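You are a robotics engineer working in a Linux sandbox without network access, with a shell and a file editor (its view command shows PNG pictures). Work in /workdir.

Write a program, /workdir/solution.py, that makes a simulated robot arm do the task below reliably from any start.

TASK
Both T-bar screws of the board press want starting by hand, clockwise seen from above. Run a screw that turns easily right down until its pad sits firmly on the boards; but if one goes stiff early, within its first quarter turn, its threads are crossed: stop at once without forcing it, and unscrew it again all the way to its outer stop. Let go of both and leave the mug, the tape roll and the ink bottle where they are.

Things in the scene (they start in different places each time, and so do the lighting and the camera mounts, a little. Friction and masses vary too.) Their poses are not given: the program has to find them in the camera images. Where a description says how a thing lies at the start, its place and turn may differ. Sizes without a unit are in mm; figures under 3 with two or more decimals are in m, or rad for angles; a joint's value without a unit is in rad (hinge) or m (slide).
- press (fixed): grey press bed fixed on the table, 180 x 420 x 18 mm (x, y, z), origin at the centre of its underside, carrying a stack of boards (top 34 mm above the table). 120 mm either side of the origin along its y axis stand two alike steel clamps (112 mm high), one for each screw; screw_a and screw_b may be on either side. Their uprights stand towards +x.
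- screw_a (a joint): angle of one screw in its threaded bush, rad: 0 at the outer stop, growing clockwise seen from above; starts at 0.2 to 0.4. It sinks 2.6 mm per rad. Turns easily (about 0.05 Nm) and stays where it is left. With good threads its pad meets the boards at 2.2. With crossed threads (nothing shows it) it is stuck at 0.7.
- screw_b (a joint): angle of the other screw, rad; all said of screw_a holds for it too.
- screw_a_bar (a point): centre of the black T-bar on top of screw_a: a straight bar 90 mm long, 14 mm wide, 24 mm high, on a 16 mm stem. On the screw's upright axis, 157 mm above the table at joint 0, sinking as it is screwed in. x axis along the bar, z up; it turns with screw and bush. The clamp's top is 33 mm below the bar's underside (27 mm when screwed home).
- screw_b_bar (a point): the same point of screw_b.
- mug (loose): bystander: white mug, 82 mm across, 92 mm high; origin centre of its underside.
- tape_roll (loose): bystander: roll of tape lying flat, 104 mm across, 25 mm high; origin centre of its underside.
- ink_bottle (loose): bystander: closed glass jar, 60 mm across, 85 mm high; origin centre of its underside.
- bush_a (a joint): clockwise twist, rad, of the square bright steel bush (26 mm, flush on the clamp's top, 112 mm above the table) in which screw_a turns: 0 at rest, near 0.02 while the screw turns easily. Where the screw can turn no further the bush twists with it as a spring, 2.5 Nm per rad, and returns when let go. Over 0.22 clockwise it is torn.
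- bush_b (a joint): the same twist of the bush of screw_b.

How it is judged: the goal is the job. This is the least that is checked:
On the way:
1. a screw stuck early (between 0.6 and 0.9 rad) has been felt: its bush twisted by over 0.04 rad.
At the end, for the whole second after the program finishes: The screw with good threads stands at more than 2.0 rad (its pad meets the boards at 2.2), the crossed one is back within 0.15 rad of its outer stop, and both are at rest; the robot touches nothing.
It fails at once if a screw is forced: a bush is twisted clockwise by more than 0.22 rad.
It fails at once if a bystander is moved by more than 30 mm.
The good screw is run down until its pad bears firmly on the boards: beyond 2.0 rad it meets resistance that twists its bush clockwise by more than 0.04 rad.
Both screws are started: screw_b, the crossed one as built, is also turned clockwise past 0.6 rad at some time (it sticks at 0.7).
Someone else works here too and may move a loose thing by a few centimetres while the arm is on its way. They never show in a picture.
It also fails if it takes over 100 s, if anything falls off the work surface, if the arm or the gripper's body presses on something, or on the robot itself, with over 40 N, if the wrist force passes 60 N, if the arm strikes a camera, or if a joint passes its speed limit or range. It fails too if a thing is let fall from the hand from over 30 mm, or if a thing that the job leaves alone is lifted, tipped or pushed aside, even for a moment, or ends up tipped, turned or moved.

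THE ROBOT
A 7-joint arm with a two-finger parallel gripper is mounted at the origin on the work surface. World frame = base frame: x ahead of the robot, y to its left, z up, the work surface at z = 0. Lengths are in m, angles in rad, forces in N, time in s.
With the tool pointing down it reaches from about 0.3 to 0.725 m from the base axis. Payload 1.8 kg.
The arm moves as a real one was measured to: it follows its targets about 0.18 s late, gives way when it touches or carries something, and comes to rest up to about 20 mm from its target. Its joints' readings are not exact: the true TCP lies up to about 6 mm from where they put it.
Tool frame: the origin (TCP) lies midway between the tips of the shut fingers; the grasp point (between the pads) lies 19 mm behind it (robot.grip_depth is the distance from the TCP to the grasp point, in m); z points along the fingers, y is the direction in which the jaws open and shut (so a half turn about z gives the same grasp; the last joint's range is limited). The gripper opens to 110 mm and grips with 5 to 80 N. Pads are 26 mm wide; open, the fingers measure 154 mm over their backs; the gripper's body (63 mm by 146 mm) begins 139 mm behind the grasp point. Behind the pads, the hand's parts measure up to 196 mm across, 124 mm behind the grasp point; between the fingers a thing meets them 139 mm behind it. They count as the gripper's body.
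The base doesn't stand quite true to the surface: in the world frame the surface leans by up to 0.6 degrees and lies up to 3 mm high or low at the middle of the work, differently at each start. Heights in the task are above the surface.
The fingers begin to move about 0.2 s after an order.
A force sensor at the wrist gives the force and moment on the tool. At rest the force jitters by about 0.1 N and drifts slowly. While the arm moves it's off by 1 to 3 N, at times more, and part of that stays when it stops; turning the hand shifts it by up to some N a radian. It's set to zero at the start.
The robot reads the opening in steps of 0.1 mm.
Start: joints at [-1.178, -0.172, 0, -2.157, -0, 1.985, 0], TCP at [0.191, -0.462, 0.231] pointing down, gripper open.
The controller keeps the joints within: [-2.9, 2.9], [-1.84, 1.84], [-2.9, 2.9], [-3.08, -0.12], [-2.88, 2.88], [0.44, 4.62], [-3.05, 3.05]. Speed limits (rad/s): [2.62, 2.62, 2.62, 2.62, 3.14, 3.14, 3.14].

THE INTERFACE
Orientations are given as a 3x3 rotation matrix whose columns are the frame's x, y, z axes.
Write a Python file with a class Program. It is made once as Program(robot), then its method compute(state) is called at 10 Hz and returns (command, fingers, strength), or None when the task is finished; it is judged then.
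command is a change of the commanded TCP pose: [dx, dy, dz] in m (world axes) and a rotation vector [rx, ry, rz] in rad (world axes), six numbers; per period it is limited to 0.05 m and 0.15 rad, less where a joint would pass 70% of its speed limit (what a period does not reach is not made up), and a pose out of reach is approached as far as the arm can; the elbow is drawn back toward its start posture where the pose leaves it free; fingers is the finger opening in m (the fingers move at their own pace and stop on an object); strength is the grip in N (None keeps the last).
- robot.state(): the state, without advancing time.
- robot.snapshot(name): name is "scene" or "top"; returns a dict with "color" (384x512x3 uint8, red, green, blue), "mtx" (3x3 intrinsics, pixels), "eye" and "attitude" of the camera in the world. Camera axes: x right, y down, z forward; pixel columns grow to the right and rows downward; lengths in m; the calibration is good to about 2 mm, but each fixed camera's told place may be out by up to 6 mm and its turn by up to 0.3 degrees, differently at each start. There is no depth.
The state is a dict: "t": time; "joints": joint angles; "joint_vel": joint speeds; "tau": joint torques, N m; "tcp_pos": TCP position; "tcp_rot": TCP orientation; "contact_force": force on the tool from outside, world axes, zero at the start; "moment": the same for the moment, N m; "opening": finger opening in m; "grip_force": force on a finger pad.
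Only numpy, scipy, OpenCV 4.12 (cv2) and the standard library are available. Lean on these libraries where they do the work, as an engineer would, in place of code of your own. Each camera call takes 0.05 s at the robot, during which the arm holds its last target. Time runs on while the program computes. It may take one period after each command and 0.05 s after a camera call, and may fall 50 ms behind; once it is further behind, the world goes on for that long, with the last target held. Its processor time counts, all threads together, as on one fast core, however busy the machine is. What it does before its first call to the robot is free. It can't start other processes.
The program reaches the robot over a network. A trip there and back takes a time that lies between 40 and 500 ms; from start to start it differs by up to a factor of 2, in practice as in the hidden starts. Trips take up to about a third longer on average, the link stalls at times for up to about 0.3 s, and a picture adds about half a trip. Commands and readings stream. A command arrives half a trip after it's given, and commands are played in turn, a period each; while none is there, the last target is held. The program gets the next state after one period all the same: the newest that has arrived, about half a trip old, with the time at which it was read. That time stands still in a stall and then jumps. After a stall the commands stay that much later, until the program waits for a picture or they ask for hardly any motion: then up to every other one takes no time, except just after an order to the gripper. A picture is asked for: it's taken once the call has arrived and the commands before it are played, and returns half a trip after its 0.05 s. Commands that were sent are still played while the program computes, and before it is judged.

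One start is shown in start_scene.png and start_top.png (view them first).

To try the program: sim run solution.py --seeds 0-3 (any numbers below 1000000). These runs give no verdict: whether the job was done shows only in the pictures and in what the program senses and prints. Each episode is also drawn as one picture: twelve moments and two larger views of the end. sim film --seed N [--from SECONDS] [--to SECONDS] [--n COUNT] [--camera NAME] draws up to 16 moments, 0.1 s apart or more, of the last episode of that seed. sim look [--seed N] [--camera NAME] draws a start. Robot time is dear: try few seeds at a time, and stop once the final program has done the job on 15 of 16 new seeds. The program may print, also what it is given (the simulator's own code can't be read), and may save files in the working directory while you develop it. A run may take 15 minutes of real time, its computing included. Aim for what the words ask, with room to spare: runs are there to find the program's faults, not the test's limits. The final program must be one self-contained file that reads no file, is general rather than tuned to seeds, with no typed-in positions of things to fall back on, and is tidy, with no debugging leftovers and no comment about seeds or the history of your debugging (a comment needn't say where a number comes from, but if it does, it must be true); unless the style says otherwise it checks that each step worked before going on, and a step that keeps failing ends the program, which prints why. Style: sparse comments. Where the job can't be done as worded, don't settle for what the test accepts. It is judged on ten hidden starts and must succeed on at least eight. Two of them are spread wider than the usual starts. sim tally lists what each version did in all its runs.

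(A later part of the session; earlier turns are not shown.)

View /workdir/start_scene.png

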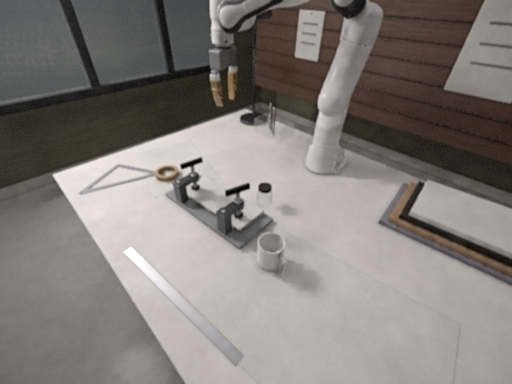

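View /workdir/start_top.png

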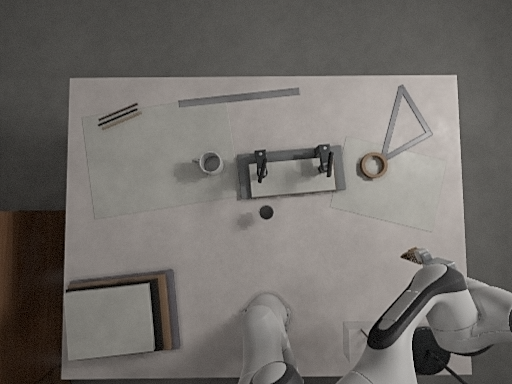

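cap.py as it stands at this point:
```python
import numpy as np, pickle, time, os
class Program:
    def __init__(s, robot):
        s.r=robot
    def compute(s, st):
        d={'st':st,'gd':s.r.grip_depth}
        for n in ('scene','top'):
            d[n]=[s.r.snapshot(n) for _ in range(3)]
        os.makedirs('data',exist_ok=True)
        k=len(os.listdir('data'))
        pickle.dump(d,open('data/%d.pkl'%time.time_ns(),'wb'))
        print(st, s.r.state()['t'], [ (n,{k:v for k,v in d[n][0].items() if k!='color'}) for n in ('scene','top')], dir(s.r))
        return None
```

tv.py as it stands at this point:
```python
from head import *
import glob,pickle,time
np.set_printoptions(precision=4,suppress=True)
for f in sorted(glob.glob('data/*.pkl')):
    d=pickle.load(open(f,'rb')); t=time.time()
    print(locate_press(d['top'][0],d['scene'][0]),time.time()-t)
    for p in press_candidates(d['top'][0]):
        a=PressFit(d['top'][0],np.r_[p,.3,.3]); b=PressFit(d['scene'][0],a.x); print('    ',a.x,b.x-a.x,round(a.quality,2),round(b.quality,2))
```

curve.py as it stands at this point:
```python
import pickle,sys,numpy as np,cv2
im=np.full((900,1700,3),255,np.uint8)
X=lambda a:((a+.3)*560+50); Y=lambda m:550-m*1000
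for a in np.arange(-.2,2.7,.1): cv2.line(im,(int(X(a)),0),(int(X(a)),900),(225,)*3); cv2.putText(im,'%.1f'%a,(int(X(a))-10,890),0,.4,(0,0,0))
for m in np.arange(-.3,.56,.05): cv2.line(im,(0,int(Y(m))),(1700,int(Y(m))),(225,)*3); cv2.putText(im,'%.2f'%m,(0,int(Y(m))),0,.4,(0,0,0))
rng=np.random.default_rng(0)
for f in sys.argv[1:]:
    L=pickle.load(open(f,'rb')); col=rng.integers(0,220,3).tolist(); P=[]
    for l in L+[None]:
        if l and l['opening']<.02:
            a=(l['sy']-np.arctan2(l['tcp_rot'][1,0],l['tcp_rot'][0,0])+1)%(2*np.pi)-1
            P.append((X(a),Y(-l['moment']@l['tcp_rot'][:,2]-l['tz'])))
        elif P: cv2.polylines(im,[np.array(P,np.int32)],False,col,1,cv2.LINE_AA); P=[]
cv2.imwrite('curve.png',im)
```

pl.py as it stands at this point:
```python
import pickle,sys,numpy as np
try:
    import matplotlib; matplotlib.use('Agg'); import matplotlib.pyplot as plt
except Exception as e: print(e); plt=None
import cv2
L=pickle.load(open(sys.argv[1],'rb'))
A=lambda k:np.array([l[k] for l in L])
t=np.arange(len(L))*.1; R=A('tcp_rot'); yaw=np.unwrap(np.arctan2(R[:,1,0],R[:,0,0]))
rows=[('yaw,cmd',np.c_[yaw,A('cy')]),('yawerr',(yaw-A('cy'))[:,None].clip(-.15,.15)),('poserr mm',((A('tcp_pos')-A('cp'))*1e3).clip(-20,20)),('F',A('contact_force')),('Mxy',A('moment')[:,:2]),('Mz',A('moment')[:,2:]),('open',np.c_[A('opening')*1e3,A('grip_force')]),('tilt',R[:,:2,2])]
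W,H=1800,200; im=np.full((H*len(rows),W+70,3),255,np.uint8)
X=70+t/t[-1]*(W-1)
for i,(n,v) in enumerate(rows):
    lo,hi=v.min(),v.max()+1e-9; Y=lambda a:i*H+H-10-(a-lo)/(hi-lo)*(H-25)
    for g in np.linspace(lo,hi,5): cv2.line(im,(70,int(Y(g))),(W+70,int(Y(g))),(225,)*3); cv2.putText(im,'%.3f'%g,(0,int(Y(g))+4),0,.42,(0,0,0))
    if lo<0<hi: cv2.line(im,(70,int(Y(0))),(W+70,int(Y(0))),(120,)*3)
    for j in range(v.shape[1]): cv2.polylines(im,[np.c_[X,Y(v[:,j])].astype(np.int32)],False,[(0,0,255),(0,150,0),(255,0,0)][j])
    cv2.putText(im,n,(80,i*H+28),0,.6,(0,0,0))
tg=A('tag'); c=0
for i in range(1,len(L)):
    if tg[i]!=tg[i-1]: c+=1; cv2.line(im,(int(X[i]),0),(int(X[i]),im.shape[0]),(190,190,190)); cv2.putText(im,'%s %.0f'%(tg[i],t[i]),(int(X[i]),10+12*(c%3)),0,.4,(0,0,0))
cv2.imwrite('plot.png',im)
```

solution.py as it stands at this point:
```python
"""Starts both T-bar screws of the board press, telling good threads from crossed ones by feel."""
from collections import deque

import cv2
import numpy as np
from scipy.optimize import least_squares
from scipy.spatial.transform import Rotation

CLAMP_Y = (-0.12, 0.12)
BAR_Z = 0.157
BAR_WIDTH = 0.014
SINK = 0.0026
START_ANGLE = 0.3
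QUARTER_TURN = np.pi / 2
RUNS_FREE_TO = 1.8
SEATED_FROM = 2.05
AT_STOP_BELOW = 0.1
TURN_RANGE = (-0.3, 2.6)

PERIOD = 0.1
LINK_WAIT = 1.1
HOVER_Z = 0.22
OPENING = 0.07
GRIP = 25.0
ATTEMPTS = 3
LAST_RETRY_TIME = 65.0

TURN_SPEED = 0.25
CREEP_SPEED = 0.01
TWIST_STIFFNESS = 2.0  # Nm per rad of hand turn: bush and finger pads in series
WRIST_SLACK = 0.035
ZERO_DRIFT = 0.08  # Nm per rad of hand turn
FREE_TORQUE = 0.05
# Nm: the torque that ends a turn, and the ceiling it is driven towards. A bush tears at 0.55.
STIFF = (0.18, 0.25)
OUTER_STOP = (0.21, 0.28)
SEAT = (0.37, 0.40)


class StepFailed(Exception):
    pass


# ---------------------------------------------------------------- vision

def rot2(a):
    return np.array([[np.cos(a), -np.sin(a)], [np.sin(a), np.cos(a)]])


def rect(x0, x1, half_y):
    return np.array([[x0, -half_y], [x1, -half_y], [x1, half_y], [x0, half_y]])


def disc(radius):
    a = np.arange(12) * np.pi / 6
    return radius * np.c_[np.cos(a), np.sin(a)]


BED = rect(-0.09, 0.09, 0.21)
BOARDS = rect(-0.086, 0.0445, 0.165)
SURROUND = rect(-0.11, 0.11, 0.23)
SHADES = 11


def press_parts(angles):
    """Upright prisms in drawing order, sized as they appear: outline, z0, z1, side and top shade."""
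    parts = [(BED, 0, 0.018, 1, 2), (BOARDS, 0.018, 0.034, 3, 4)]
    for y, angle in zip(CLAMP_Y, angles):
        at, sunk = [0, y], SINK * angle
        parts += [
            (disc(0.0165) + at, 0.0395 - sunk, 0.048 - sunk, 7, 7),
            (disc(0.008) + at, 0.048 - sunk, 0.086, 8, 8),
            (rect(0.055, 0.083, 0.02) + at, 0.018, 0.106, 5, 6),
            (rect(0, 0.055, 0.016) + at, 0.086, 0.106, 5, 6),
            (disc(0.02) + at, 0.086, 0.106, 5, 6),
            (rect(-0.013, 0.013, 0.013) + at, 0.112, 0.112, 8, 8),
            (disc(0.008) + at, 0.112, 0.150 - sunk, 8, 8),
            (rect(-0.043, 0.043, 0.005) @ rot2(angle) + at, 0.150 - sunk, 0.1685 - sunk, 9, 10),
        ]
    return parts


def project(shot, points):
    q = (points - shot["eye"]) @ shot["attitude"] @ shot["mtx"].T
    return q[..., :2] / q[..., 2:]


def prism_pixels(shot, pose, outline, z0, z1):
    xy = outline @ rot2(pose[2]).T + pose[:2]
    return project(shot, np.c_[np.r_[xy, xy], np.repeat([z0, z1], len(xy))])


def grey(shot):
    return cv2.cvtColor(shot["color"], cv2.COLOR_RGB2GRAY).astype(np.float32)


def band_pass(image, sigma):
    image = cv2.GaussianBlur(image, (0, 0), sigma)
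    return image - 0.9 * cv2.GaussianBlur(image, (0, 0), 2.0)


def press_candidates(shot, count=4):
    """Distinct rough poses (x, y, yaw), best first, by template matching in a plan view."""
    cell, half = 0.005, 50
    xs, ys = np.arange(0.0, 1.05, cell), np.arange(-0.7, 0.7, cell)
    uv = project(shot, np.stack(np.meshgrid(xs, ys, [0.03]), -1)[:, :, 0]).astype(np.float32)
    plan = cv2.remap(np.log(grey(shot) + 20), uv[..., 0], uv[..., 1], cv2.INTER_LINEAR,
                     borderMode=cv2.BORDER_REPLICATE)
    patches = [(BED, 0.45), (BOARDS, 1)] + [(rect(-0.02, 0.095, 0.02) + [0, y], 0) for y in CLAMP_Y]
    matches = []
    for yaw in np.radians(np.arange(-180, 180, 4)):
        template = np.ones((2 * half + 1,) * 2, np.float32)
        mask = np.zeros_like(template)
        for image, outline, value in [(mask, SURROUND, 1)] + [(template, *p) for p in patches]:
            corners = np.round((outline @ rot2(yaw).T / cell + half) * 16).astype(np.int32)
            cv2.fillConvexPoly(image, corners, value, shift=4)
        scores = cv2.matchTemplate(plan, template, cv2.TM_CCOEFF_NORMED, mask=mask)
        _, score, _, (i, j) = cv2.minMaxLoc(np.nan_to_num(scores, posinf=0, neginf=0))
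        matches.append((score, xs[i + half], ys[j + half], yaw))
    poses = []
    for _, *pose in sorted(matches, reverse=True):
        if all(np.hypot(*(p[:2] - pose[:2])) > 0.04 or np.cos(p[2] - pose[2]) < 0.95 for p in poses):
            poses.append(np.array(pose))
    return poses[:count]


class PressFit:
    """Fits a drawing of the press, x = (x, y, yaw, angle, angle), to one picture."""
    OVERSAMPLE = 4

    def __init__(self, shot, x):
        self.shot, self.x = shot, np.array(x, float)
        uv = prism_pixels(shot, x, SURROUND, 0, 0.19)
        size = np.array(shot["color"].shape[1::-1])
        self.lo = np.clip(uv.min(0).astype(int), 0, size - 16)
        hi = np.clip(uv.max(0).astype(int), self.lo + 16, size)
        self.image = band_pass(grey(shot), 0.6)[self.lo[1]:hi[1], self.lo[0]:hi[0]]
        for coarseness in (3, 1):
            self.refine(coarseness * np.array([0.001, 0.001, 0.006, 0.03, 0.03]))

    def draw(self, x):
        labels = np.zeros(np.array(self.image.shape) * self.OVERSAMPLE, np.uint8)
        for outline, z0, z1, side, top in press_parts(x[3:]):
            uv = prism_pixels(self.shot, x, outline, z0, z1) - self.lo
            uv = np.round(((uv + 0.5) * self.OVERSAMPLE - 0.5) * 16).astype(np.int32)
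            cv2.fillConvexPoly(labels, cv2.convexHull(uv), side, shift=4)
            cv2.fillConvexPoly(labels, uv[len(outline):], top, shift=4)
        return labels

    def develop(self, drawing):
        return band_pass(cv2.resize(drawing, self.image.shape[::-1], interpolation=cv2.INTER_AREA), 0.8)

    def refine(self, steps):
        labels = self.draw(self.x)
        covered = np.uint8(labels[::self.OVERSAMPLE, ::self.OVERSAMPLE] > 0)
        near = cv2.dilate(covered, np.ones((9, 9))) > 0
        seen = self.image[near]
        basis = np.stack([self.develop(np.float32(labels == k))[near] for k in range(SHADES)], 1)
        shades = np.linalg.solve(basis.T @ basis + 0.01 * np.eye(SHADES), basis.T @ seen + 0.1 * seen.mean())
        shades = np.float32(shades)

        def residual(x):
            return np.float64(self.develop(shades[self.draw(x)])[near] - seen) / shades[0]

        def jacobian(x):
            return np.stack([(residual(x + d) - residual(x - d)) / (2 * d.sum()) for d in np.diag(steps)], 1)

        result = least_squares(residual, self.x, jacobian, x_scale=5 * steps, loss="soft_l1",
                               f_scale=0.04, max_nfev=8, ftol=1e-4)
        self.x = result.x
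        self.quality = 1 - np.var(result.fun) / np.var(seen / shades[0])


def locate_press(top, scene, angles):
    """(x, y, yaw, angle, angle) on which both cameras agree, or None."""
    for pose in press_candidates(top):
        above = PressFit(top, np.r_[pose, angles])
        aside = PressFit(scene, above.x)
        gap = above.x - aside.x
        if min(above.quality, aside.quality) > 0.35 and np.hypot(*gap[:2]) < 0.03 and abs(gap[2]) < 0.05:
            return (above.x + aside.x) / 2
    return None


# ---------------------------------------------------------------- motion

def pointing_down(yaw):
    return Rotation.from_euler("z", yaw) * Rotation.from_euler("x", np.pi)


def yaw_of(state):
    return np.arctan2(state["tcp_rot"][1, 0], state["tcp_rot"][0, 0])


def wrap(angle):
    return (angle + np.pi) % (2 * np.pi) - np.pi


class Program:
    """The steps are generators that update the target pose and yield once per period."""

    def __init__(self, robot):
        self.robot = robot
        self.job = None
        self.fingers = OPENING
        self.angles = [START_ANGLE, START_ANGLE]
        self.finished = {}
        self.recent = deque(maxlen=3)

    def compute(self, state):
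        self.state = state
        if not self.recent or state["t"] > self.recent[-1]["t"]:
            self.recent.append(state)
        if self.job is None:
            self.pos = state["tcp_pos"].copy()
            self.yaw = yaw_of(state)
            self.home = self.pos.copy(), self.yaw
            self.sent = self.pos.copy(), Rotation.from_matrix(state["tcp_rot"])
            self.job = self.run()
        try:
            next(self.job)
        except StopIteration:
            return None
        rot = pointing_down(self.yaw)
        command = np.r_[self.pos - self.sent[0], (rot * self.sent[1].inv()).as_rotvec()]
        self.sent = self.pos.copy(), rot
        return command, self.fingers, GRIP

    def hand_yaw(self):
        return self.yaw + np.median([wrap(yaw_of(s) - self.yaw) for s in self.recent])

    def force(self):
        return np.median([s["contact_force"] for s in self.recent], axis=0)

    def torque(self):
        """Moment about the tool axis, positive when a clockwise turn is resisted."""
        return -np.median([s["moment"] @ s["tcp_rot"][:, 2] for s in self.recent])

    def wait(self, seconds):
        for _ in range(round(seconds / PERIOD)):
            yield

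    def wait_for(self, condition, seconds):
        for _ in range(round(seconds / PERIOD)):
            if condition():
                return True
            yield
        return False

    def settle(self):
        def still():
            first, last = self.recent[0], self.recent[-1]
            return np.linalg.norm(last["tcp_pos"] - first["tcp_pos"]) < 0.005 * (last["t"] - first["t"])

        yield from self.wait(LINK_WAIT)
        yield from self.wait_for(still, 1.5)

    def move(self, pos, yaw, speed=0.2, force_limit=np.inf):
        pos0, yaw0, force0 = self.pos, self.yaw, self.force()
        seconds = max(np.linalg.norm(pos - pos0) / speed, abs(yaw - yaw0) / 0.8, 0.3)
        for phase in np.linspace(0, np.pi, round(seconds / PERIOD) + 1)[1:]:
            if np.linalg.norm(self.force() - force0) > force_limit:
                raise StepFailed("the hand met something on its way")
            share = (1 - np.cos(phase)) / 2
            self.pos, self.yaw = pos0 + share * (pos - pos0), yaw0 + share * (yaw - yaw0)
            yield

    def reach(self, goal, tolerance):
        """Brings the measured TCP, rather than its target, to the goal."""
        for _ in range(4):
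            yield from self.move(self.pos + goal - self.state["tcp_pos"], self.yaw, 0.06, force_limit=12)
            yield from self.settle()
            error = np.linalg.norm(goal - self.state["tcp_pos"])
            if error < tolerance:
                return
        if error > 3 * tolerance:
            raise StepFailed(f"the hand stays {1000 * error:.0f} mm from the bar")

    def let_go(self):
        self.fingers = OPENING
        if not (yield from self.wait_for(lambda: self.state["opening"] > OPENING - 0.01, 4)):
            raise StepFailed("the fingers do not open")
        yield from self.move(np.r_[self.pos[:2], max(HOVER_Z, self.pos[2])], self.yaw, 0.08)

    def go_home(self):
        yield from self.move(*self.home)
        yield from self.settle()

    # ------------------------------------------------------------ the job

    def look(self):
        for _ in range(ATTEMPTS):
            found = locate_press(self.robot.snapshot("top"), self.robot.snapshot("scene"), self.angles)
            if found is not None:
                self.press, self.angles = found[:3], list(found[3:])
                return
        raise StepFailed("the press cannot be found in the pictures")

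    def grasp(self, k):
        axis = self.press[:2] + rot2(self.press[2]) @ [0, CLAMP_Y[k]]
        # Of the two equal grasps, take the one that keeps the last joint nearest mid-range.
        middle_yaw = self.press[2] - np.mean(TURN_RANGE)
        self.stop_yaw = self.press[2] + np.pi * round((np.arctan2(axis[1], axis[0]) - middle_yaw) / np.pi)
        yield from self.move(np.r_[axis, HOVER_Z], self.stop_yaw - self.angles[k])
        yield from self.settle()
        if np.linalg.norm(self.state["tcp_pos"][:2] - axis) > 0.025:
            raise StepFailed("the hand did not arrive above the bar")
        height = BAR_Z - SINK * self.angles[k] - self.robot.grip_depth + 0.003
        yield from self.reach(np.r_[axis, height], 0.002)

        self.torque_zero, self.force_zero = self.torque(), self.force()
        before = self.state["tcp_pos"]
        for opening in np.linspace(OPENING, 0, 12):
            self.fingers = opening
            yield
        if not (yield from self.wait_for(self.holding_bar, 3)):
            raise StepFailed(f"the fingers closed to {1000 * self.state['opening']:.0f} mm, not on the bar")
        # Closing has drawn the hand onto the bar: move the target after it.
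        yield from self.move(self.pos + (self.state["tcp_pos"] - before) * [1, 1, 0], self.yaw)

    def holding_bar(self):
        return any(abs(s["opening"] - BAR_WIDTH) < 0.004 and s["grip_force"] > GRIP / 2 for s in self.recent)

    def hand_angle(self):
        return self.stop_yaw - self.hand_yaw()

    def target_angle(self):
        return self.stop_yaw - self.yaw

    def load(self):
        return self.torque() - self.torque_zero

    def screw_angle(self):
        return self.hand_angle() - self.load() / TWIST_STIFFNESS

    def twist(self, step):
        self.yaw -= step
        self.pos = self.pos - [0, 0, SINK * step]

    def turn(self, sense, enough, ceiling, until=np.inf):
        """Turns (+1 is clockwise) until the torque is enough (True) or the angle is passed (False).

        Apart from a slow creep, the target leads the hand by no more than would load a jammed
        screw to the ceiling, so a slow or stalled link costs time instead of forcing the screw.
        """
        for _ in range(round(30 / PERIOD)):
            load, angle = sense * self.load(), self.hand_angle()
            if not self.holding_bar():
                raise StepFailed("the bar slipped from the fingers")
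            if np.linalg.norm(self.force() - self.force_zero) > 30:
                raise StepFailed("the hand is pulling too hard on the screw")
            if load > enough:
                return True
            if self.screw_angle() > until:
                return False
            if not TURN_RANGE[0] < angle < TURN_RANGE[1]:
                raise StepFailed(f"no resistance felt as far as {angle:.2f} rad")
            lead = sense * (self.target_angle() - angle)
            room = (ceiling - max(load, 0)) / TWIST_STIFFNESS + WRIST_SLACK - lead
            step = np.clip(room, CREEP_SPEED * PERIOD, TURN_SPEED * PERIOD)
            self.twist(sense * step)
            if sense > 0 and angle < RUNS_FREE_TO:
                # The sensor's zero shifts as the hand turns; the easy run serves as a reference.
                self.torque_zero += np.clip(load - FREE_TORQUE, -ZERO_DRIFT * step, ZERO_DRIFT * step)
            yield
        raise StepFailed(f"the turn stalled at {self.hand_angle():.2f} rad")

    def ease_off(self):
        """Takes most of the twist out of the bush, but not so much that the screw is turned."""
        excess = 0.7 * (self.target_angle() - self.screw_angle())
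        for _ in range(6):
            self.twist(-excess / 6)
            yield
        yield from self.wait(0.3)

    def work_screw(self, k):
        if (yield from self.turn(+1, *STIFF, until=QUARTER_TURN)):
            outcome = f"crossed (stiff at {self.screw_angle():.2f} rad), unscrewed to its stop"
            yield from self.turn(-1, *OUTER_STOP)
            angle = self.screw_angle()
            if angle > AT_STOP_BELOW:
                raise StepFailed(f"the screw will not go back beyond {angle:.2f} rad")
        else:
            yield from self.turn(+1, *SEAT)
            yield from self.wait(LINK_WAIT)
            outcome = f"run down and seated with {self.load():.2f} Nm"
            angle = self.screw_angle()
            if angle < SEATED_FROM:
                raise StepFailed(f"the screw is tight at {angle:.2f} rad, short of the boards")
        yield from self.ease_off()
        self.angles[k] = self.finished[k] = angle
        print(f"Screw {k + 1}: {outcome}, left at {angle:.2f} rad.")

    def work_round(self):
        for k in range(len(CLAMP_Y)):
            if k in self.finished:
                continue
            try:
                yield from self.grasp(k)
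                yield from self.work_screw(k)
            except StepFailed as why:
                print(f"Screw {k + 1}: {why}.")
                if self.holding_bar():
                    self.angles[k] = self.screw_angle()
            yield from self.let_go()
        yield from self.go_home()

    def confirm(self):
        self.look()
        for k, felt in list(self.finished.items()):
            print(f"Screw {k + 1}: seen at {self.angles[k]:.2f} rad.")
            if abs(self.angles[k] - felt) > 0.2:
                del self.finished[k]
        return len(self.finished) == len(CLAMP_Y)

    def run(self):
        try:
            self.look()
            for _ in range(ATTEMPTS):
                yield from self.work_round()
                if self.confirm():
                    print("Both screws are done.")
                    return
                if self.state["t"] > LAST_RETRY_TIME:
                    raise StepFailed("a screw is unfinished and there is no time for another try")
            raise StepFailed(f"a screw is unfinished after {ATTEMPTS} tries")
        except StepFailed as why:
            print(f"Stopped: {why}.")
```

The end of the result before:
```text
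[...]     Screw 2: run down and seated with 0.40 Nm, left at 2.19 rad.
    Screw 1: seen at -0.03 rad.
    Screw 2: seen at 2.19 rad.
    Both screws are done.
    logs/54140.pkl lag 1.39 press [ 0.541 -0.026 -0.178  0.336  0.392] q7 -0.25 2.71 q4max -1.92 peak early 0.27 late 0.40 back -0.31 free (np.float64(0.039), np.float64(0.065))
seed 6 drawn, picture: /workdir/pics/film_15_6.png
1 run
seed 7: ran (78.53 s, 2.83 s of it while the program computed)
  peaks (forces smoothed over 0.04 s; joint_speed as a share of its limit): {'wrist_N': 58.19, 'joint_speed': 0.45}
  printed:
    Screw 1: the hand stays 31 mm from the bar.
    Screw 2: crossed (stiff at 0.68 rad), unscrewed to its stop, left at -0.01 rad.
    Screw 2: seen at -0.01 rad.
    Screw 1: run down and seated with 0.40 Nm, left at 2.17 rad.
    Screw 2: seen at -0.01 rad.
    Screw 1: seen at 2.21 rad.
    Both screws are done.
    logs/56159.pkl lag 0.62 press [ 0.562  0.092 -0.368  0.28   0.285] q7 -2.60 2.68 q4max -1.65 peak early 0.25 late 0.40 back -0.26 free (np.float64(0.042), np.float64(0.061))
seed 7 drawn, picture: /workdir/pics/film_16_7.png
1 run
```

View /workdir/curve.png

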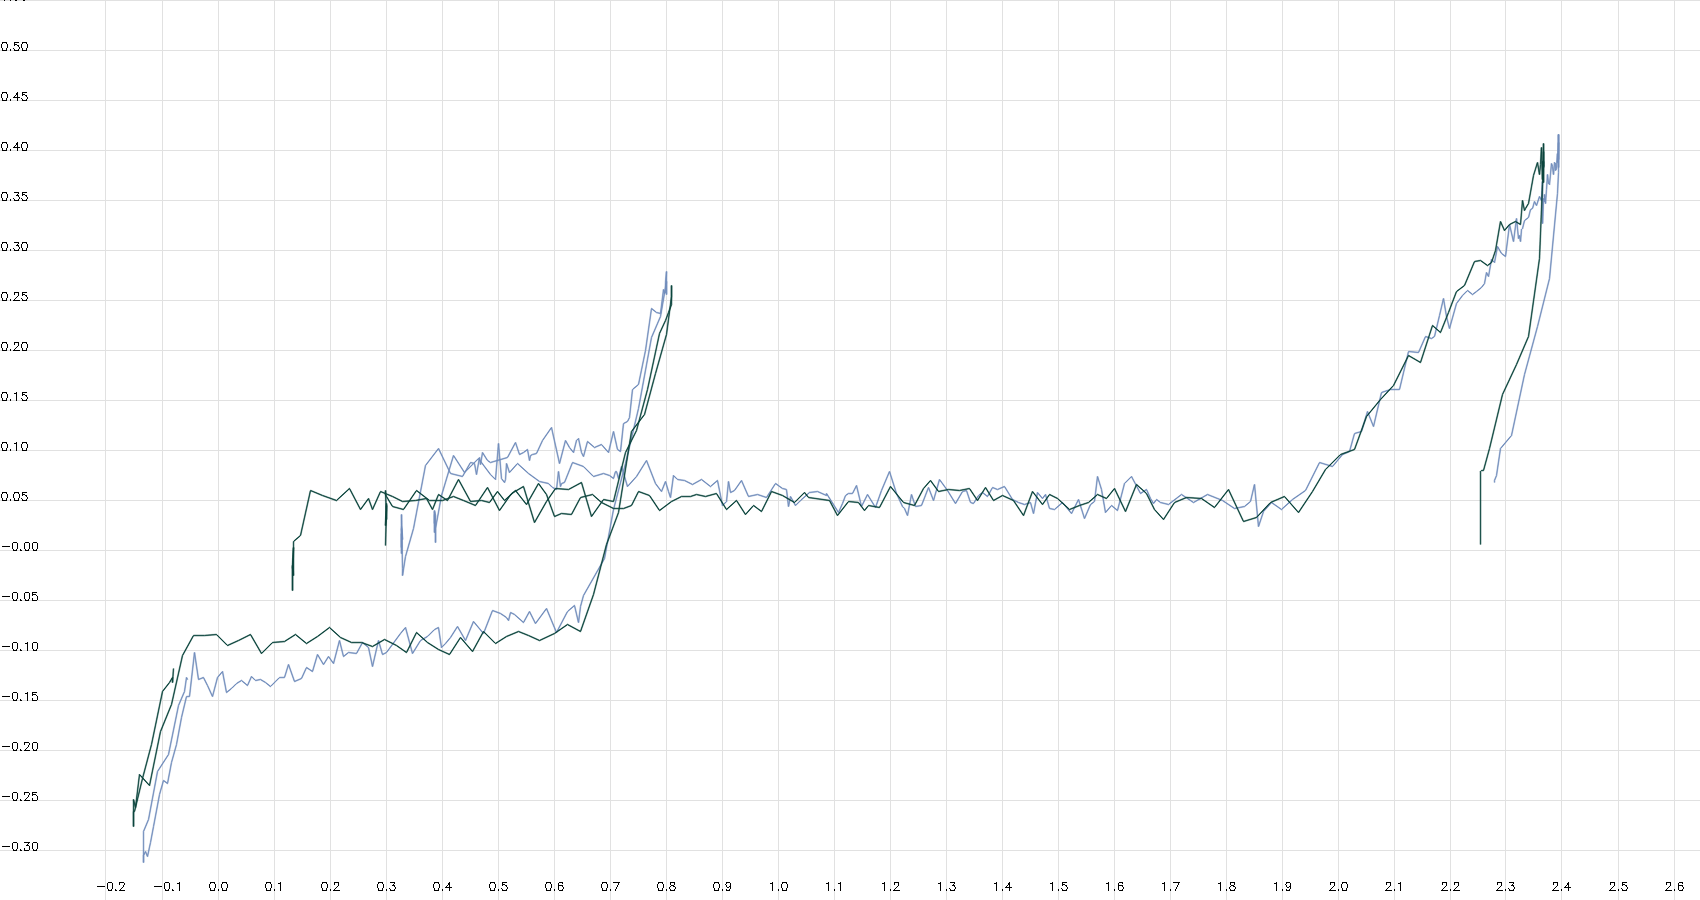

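```bash
cd /workdir; python3 - <<'E'
s=open('solution.py').read()
a=s.index('    def move('); b=s.index('    def let_go')
s=s[:a]+'''    def move(self, pos, yaw, speed=0.2, guard=lambda: None):
        pos0, yaw0 = self.pos, self.yaw
        seconds = max(np.linalg.norm(pos - pos0) / speed, abs(yaw - yaw0) / 0.8, 0.3)
        for phase in np.linspace(0, np.pi, round(seconds / PERIOD) + 1)[1:]:
            guard()
            share = (1 - np.cos(phase)) / 2
            self.pos, self.yaw = pos0 + share * (pos - pos0), yaw0 + share * (yaw - yaw0)
            yield

    def descend(self, goal):
        """Brings the measured TCP, rather than its target, down to the goal."""
        free = self.force()

        def guard():
            if np.linalg.norm(self.force() - free) > 8:
                raise StepFailed("the hand met something on its way down")

        for _ in range(3):
            yield from self.move(self.pos + goal - self.state["tcp_pos"], self.yaw, 0.05, guard)
            yield from self.settle()
            guard()
            error = np.linalg.norm(goal - self.state["tcp_pos"])
            if not 0.002 < error < 0.02:
                break
        if error > 0.007:
            raise StepFailed(f"the hand stays {1000 * error:.0f} mm from the bar")

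'''+s[b:]
s=s.replace("self.reach(np.r_[axis, height], 0.002)","self.descend(np.r_[axis, height])")
open('solution.py','w').write(s)
E
cat solution.py dbg.py s2.py > stress2.py; sim run stress2.py --seeds 7; sed -n '1,45p;175,300p' solution.py
```

```text
seed 7: ran (72.28 s, 2.84 s of it while the program computed)
  peaks (forces smoothed over 0.04 s; joint_speed as a share of its limit): {'wrist_N': 14.32, 'joint_speed': 0.45}
  printed:
    Screw 1: the hand met something on its way down.
    Screw 2: crossed (stiff at 0.68 rad), unscrewed to its stop, left at -0.03 rad.
    Screw 2: seen at -0.01 rad.
    Screw 1: run down and seated with 0.40 Nm, left at 2.16 rad.
    Screw 2: seen at -0.01 rad.
    Screw 1: seen at 2.21 rad.
    Both screws are done.
    logs/56159.pkl lag 0.71 press [ 0.562  0.092 -0.368  0.28   0.285] q7 -2.61 2.67 q4max -1.65 peak early 0.24 late 0.40 back -0.26 free (np.float64(0.039), np.float64(0.066))
seed 7 drawn, picture: /workdir/pics/film_17_7.png
1 run
"""Starts both T-bar screws of the board press, telling good threads from crossed ones by feel."""
from collections import deque

import cv2
import numpy as np
from scipy.optimize import least_squares
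from scipy.spatial.transform import Rotation

CLAMP_Y = (-0.12, 0.12)
BAR_Z = 0.157
BAR_WIDTH = 0.014
SINK = 0.0026
START_ANGLE = 0.3
QUARTER_TURN = np.pi / 2
RUNS_FREE_TO = 1.8
SEATED_FROM = 2.05
AT_STOP_BELOW = 0.1
TURN_RANGE = (-0.3, 2.6)

PERIOD = 0.1
LINK_WAIT = 1.1
HOVER_Z = 0.22
OPENING = 0.07
GRIP = 25.0
ATTEMPTS = 3
LAST_RETRY_TIME = 65.0

TURN_SPEED = 0.25
CREEP_SPEED = 0.01
TWIST_STIFFNESS = 2.0  # Nm per rad of hand turn: bush and finger pads in series
WRIST_SLACK = 0.035
ZERO_DRIFT = 0.08  # Nm per rad of hand turn
FREE_TORQUE = 0.05
# Nm: the torque that ends a turn, and the ceiling it is driven towards. A bush tears at 0.55.
STIFF = (0.18, 0.25)
OUTER_STOP = (0.21, 0.28)
SEAT = (0.37, 0.40)


class StepFailed(Exception):
    pass


# ---------------------------------------------------------------- vision

    """(x, y, yaw, angle, angle) on which both cameras agree, or None."""
    for pose in press_candidates(top):
        above = PressFit(top, np.r_[pose, angles])
        aside = PressFit(scene, above.x)
        gap = above.x - aside.x
        if min(above.quality, aside.quality) > 0.35 and np.hypot(*gap[:2]) < 0.03 and abs(gap[2]) < 0.05:
            return (above.x + aside.x) / 2
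    return None


# ---------------------------------------------------------------- motion

def pointing_down(yaw):
    return Rotation.from_euler("z", yaw) * Rotation.from_euler("x", np.pi)


def yaw_of(state):
    return np.arctan2(state["tcp_rot"][1, 0], state["tcp_rot"][0, 0])


def wrap(angle):
    return (angle + np.pi) % (2 * np.pi) - np.pi


class Program:
    """The steps are generators that update the target pose and yield once per period."""

    def __init__(self, robot):
        self.robot = robot
        self.job = None
        self.fingers = OPENING
        self.angles = [START_ANGLE, START_ANGLE]
        self.finished = {}
        self.recent = deque(maxlen=3)

    def compute(self, state):
        self.state = state
        if not self.recent or state["t"] > self.recent[-1]["t"]:
            self.recent.append(state)
        if self.job is None:
            self.pos = state["tcp_pos"].copy()
            self.yaw = yaw_of(state)
            self.home = self.pos.copy(), self.yaw
            self.sent = self.pos.copy(), Rotation.from_matrix(state["tcp_rot"])
            self.job = self.run()
        try:
            next(self.job)
        except StopIteration:
            return None
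        rot = pointing_down(self.yaw)
        command = np.r_[self.pos - self.sent[0], (rot * self.sent[1].inv()).as_rotvec()]
        self.sent = self.pos.copy(), rot
        return command, self.fingers, GRIP

    def hand_yaw(self):
        return self.yaw + np.median([wrap(yaw_of(s) - self.yaw) for s in self.recent])

    def force(self):
        return np.median([s["contact_force"] for s in self.recent], axis=0)

    def torque(self):
        """Moment about the tool axis, positive when a clockwise turn is resisted."""
        return -np.median([s["moment"] @ s["tcp_rot"][:, 2] for s in self.recent])

    def wait(self, seconds):
        for _ in range(round(seconds / PERIOD)):
            yield

    def wait_for(self, condition, seconds):
        for _ in range(round(seconds / PERIOD)):
            if condition():
                return True
            yield
        return False

    def settle(self):
        def still():
            first, last = self.recent[0], self.recent[-1]
            return np.linalg.norm(last["tcp_pos"] - first["tcp_pos"]) < 0.005 * (last["t"] - first["t"])

        yield from self.wait(LINK_WAIT)
        yield from self.wait_for(still, 1.5)

    def move(self, pos, yaw, speed=0.2, guard=lambda: None):
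        pos0, yaw0 = self.pos, self.yaw
        seconds = max(np.linalg.norm(pos - pos0) / speed, abs(yaw - yaw0) / 0.8, 0.3)
        for phase in np.linspace(0, np.pi, round(seconds / PERIOD) + 1)[1:]:
            guard()
            share = (1 - np.cos(phase)) / 2
            self.pos, self.yaw = pos0 + share * (pos - pos0), yaw0 + share * (yaw - yaw0)
            yield

    def descend(self, goal):
        """Brings the measured TCP, rather than its target, down to the goal."""
        free = self.force()

        def guard():
            if np.linalg.norm(self.force() - free) > 8:
                raise StepFailed("the hand met something on its way down")

        for _ in range(3):
            yield from self.move(self.pos + goal - self.state["tcp_pos"], self.yaw, 0.05, guard)
            yield from self.settle()
            guard()
            error = np.linalg.norm(goal - self.state["tcp_pos"])
            if not 0.002 < error < 0.02:
                break
        if error > 0.007:
            raise StepFailed(f"the hand stays {1000 * error:.0f} mm from the bar")

    def let_go(self):
        self.fingers = OPENING
        if not (yield from self.wait_for(lambda: self.state["opening"] > OPENING - 0.01, 4)):
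            raise StepFailed("the fingers do not open")
        yield from self.move(np.r_[self.pos[:2], max(HOVER_Z, self.pos[2])], self.yaw, 0.08)

    def go_home(self):
        yield from self.move(*self.home)
        yield from self.settle()

    # ------------------------------------------------------------ the job

    def look(self):
        for _ in range(ATTEMPTS):
            found = locate_press(self.robot.snapshot("top"), self.robot.snapshot("scene"), self.angles)
            if found is not None:
```

```bash
cd /workdir; sim run solution.py --seeds 100-107 | grep -v drawn
```

```text
seed 100: ran (53.16 s, 1.78 s of it while the program computed)
  peaks (forces smoothed over 0.04 s; joint_speed as a share of its limit): {'wrist_N': 7.16, 'joint_speed': 0.35}
  printed:
    Screw 1: crossed (stiff at 0.68 rad), unscrewed to its stop, left at -0.03 rad.
    Screw 2: run down and seated with 0.40 Nm, left at 2.16 rad.
    Screw 1: seen at -0.02 rad.
    Screw 2: seen at 2.19 rad.
    Both screws are done.
seed 101: ran (53.37 s, 1.7 s of it while the program computed)
  peaks (forces smoothed over 0.04 s; joint_speed as a share of its limit): {'wrist_N': 7.7, 'joint_speed': 0.31}
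  printed:
    Screw 1: run down and seated with 0.37 Nm, left at 2.11 rad.
    Screw 2: crossed (stiff at 0.71 rad), unscrewed to its stop, left at 0.01 rad.
    Screw 1: seen at 2.18 rad.
    Screw 2: seen at -0.00 rad.
    Both screws are done.
seed 102: ran (56.31 s, 1.73 s of it while the program computed)
  peaks (forces smoothed over 0.04 s; joint_speed as a share of its limit): {'wrist_N': 9.39, 'joint_speed': 0.29}
  printed:
    Screw 1: run down and seated with 0.39 Nm, left at 2.13 rad.
    Screw 2: crossed (stiff at 0.69 rad), unscrewed to its stop, left at -0.02 rad.
    Screw 1: seen at 2.19 rad.
    Screw 2: seen at -0.01 rad.
    Both screws are done.
seed 103: ran (51.78 s, 1.78 s of it while the program computed)
  peaks (forces smoothed over 0.04 s; joint_speed as a share of its limit): {'wrist_N': 6.66, 'joint_speed': 0.33}
  printed:
    Screw 1: crossed (stiff at 0.69 rad), unscrewed to its stop, left at -0.04 rad.
    Screw 2: run down and seated with 0.37 Nm, left at 2.15 rad.
    Screw 1: seen at -0.01 rad.
    Screw 2: seen at 2.20 rad.
    Both screws are done.
seed 104: ran (52.02 s, 1.93 s of it while the program computed)
  peaks (forces smoothed over 0.04 s; joint_speed as a share of its limit): {'wrist_N': 6.75, 'joint_speed': 0.32}
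  printed:
    Screw 1: crossed (stiff at 0.69 rad), unscrewed to its stop, left at -0.02 rad.
    Screw 2: run down and seated with 0.40 Nm, left at 2.16 rad.
    Screw 1: seen at -0.01 rad.
    Screw 2: seen at 2.23 rad.
    Both screws are done.
seed 105: ran (8.76 s, 6.22 s of it while the program computed)
  peaks (forces smoothed over 0.04 s; joint_speed as a share of its limit): {'wrist_N': 0.05, 'joint_speed': 0.0}
  printed:
    Stopped: the press cannot be found in the pictures.
seed 106: ran (52.66 s, 1.63 s of it while the program computed)
  peaks (forces smoothed over 0.04 s; joint_speed as a share of its limit): {'wrist_N': 5.0, 'joint_speed': 0.35}
  printed:
    Screw 1: crossed (stiff at 0.69 rad), unscrewed to its stop, left at -0.02 rad.
    Screw 2: run down and seated with 0.42 Nm, left at 2.15 rad.
    Screw 1: seen at -0.01 rad.
    Screw 2: seen at 2.23 rad.
    Both screws are done.
seed 107: ran (52.74 s, 1.66 s of it while the program computed)
  peaks (forces smoothed over 0.04 s; joint_speed as a share of its limit): {'wrist_N': 7.46, 'joint_speed': 0.31}
  printed:
    Screw 1: run down and seated with 0.38 Nm, left at 2.10 rad.
    Screw 2: crossed (stiff at 0.69 rad), unscrewed to its stop, left at -0.04 rad.
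    Screw 1: seen at 2.14 rad.
    Screw 2: seen at -0.00 rad.
    Both screws are done.
8 run
```

```bash
cd /workdir; mkdir -p old; mv data/* old/; sim run cap.py --seeds 105 >/dev/null; cat > tv.py <<'E'
from solution import *
import glob,pickle,time,sys
np.set_printoptions(precision=4,suppress=True)
for f in sys.argv[1:]:
    d=pickle.load(open(f,'rb')); t=time.time()
    print(locate_press(d['top'][0],d['scene'][0],[.3,.3]),time.time()-t)
    for p in press_candidates(d['top'][0]):
        a=PressFit(d['top'][0],np.r_[p,.3,.3]); b=PressFit(d['scene'][0],a.x); print('    ',p,a.x,b.x-a.x,round(a.quality,2),round(b.quality,2))
cv2.imwrite('x.png',cv2.resize(np.hstack([d['top'][0]['color'],d['scene'][0]['color']])[...,::-1],None,fx=1.9,fy=1.9,interpolation=cv2.INTER_CUBIC))
E
python3 tv.py data/*; rm logs/*;  cat solution.py dbg.py > exp.py; sim run exp.py --seeds 107; python3 curve.py logs/*; python3 pl.py logs/*
```

View /workdir/x.png

View /workdir/curve.png

View /workdir/plot.png

```text
None 1.879040002822876
     [0.605  0.11   0.0698] [0.6047 0.1031 0.062  0.2435 0.2434] [-0.0047 -0.0066  0.0059  0.2127 -0.0796] 0.73 0.21
     [ 0.68    0.115  -3.0718] [ 0.6766  0.107  -3.0751  0.3651  0.3079] [-0.002   0.0014 -0.0037 -0.328   0.0173] 0.16 0.07
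     [ 0.725  0.12  -3.002] [ 0.7329  0.1104 -3.083   0.1223  0.4975] [ 0.0094  0.0018  0.0082  0.1244 -0.2028] 0.1 0.11
     [0.33   0.03   1.7453] [0.3298 0.03   1.7592 0.1511 0.3729] [ 0.005   0.0011 -0.0008 -0.1639 -2.1973] 0.06 0.05
seed 107: ran (52.74 s, 1.66 s of it while the program computed)
  peaks (forces smoothed over 0.04 s; joint_speed as a share of its limit): {'wrist_N': 7.46, 'joint_speed': 0.31}
  printed:
    Screw 1: run down and seated with 0.38 Nm, left at 2.10 rad.
    Screw 2: crossed (stiff at 0.69 rad), unscrewed to its stop, left at -0.04 rad.
    Screw 1: seen at 2.14 rad.
    Screw 2: seen at -0.00 rad.
    Both screws are done.
    logs/58250.pkl lag 0.57 press [ 0.582 -0.104 -0.058  0.218  0.336] q7 -0.09 1.98 q4max -1.75 peak early 0.25 late 0.38 back -0.27 free (np.float64(0.044), np.float64(0.07))
seed 107 drawn, picture: /workdir/pics/film_27_107.png
1 run
No module named 'matplotlib'
```

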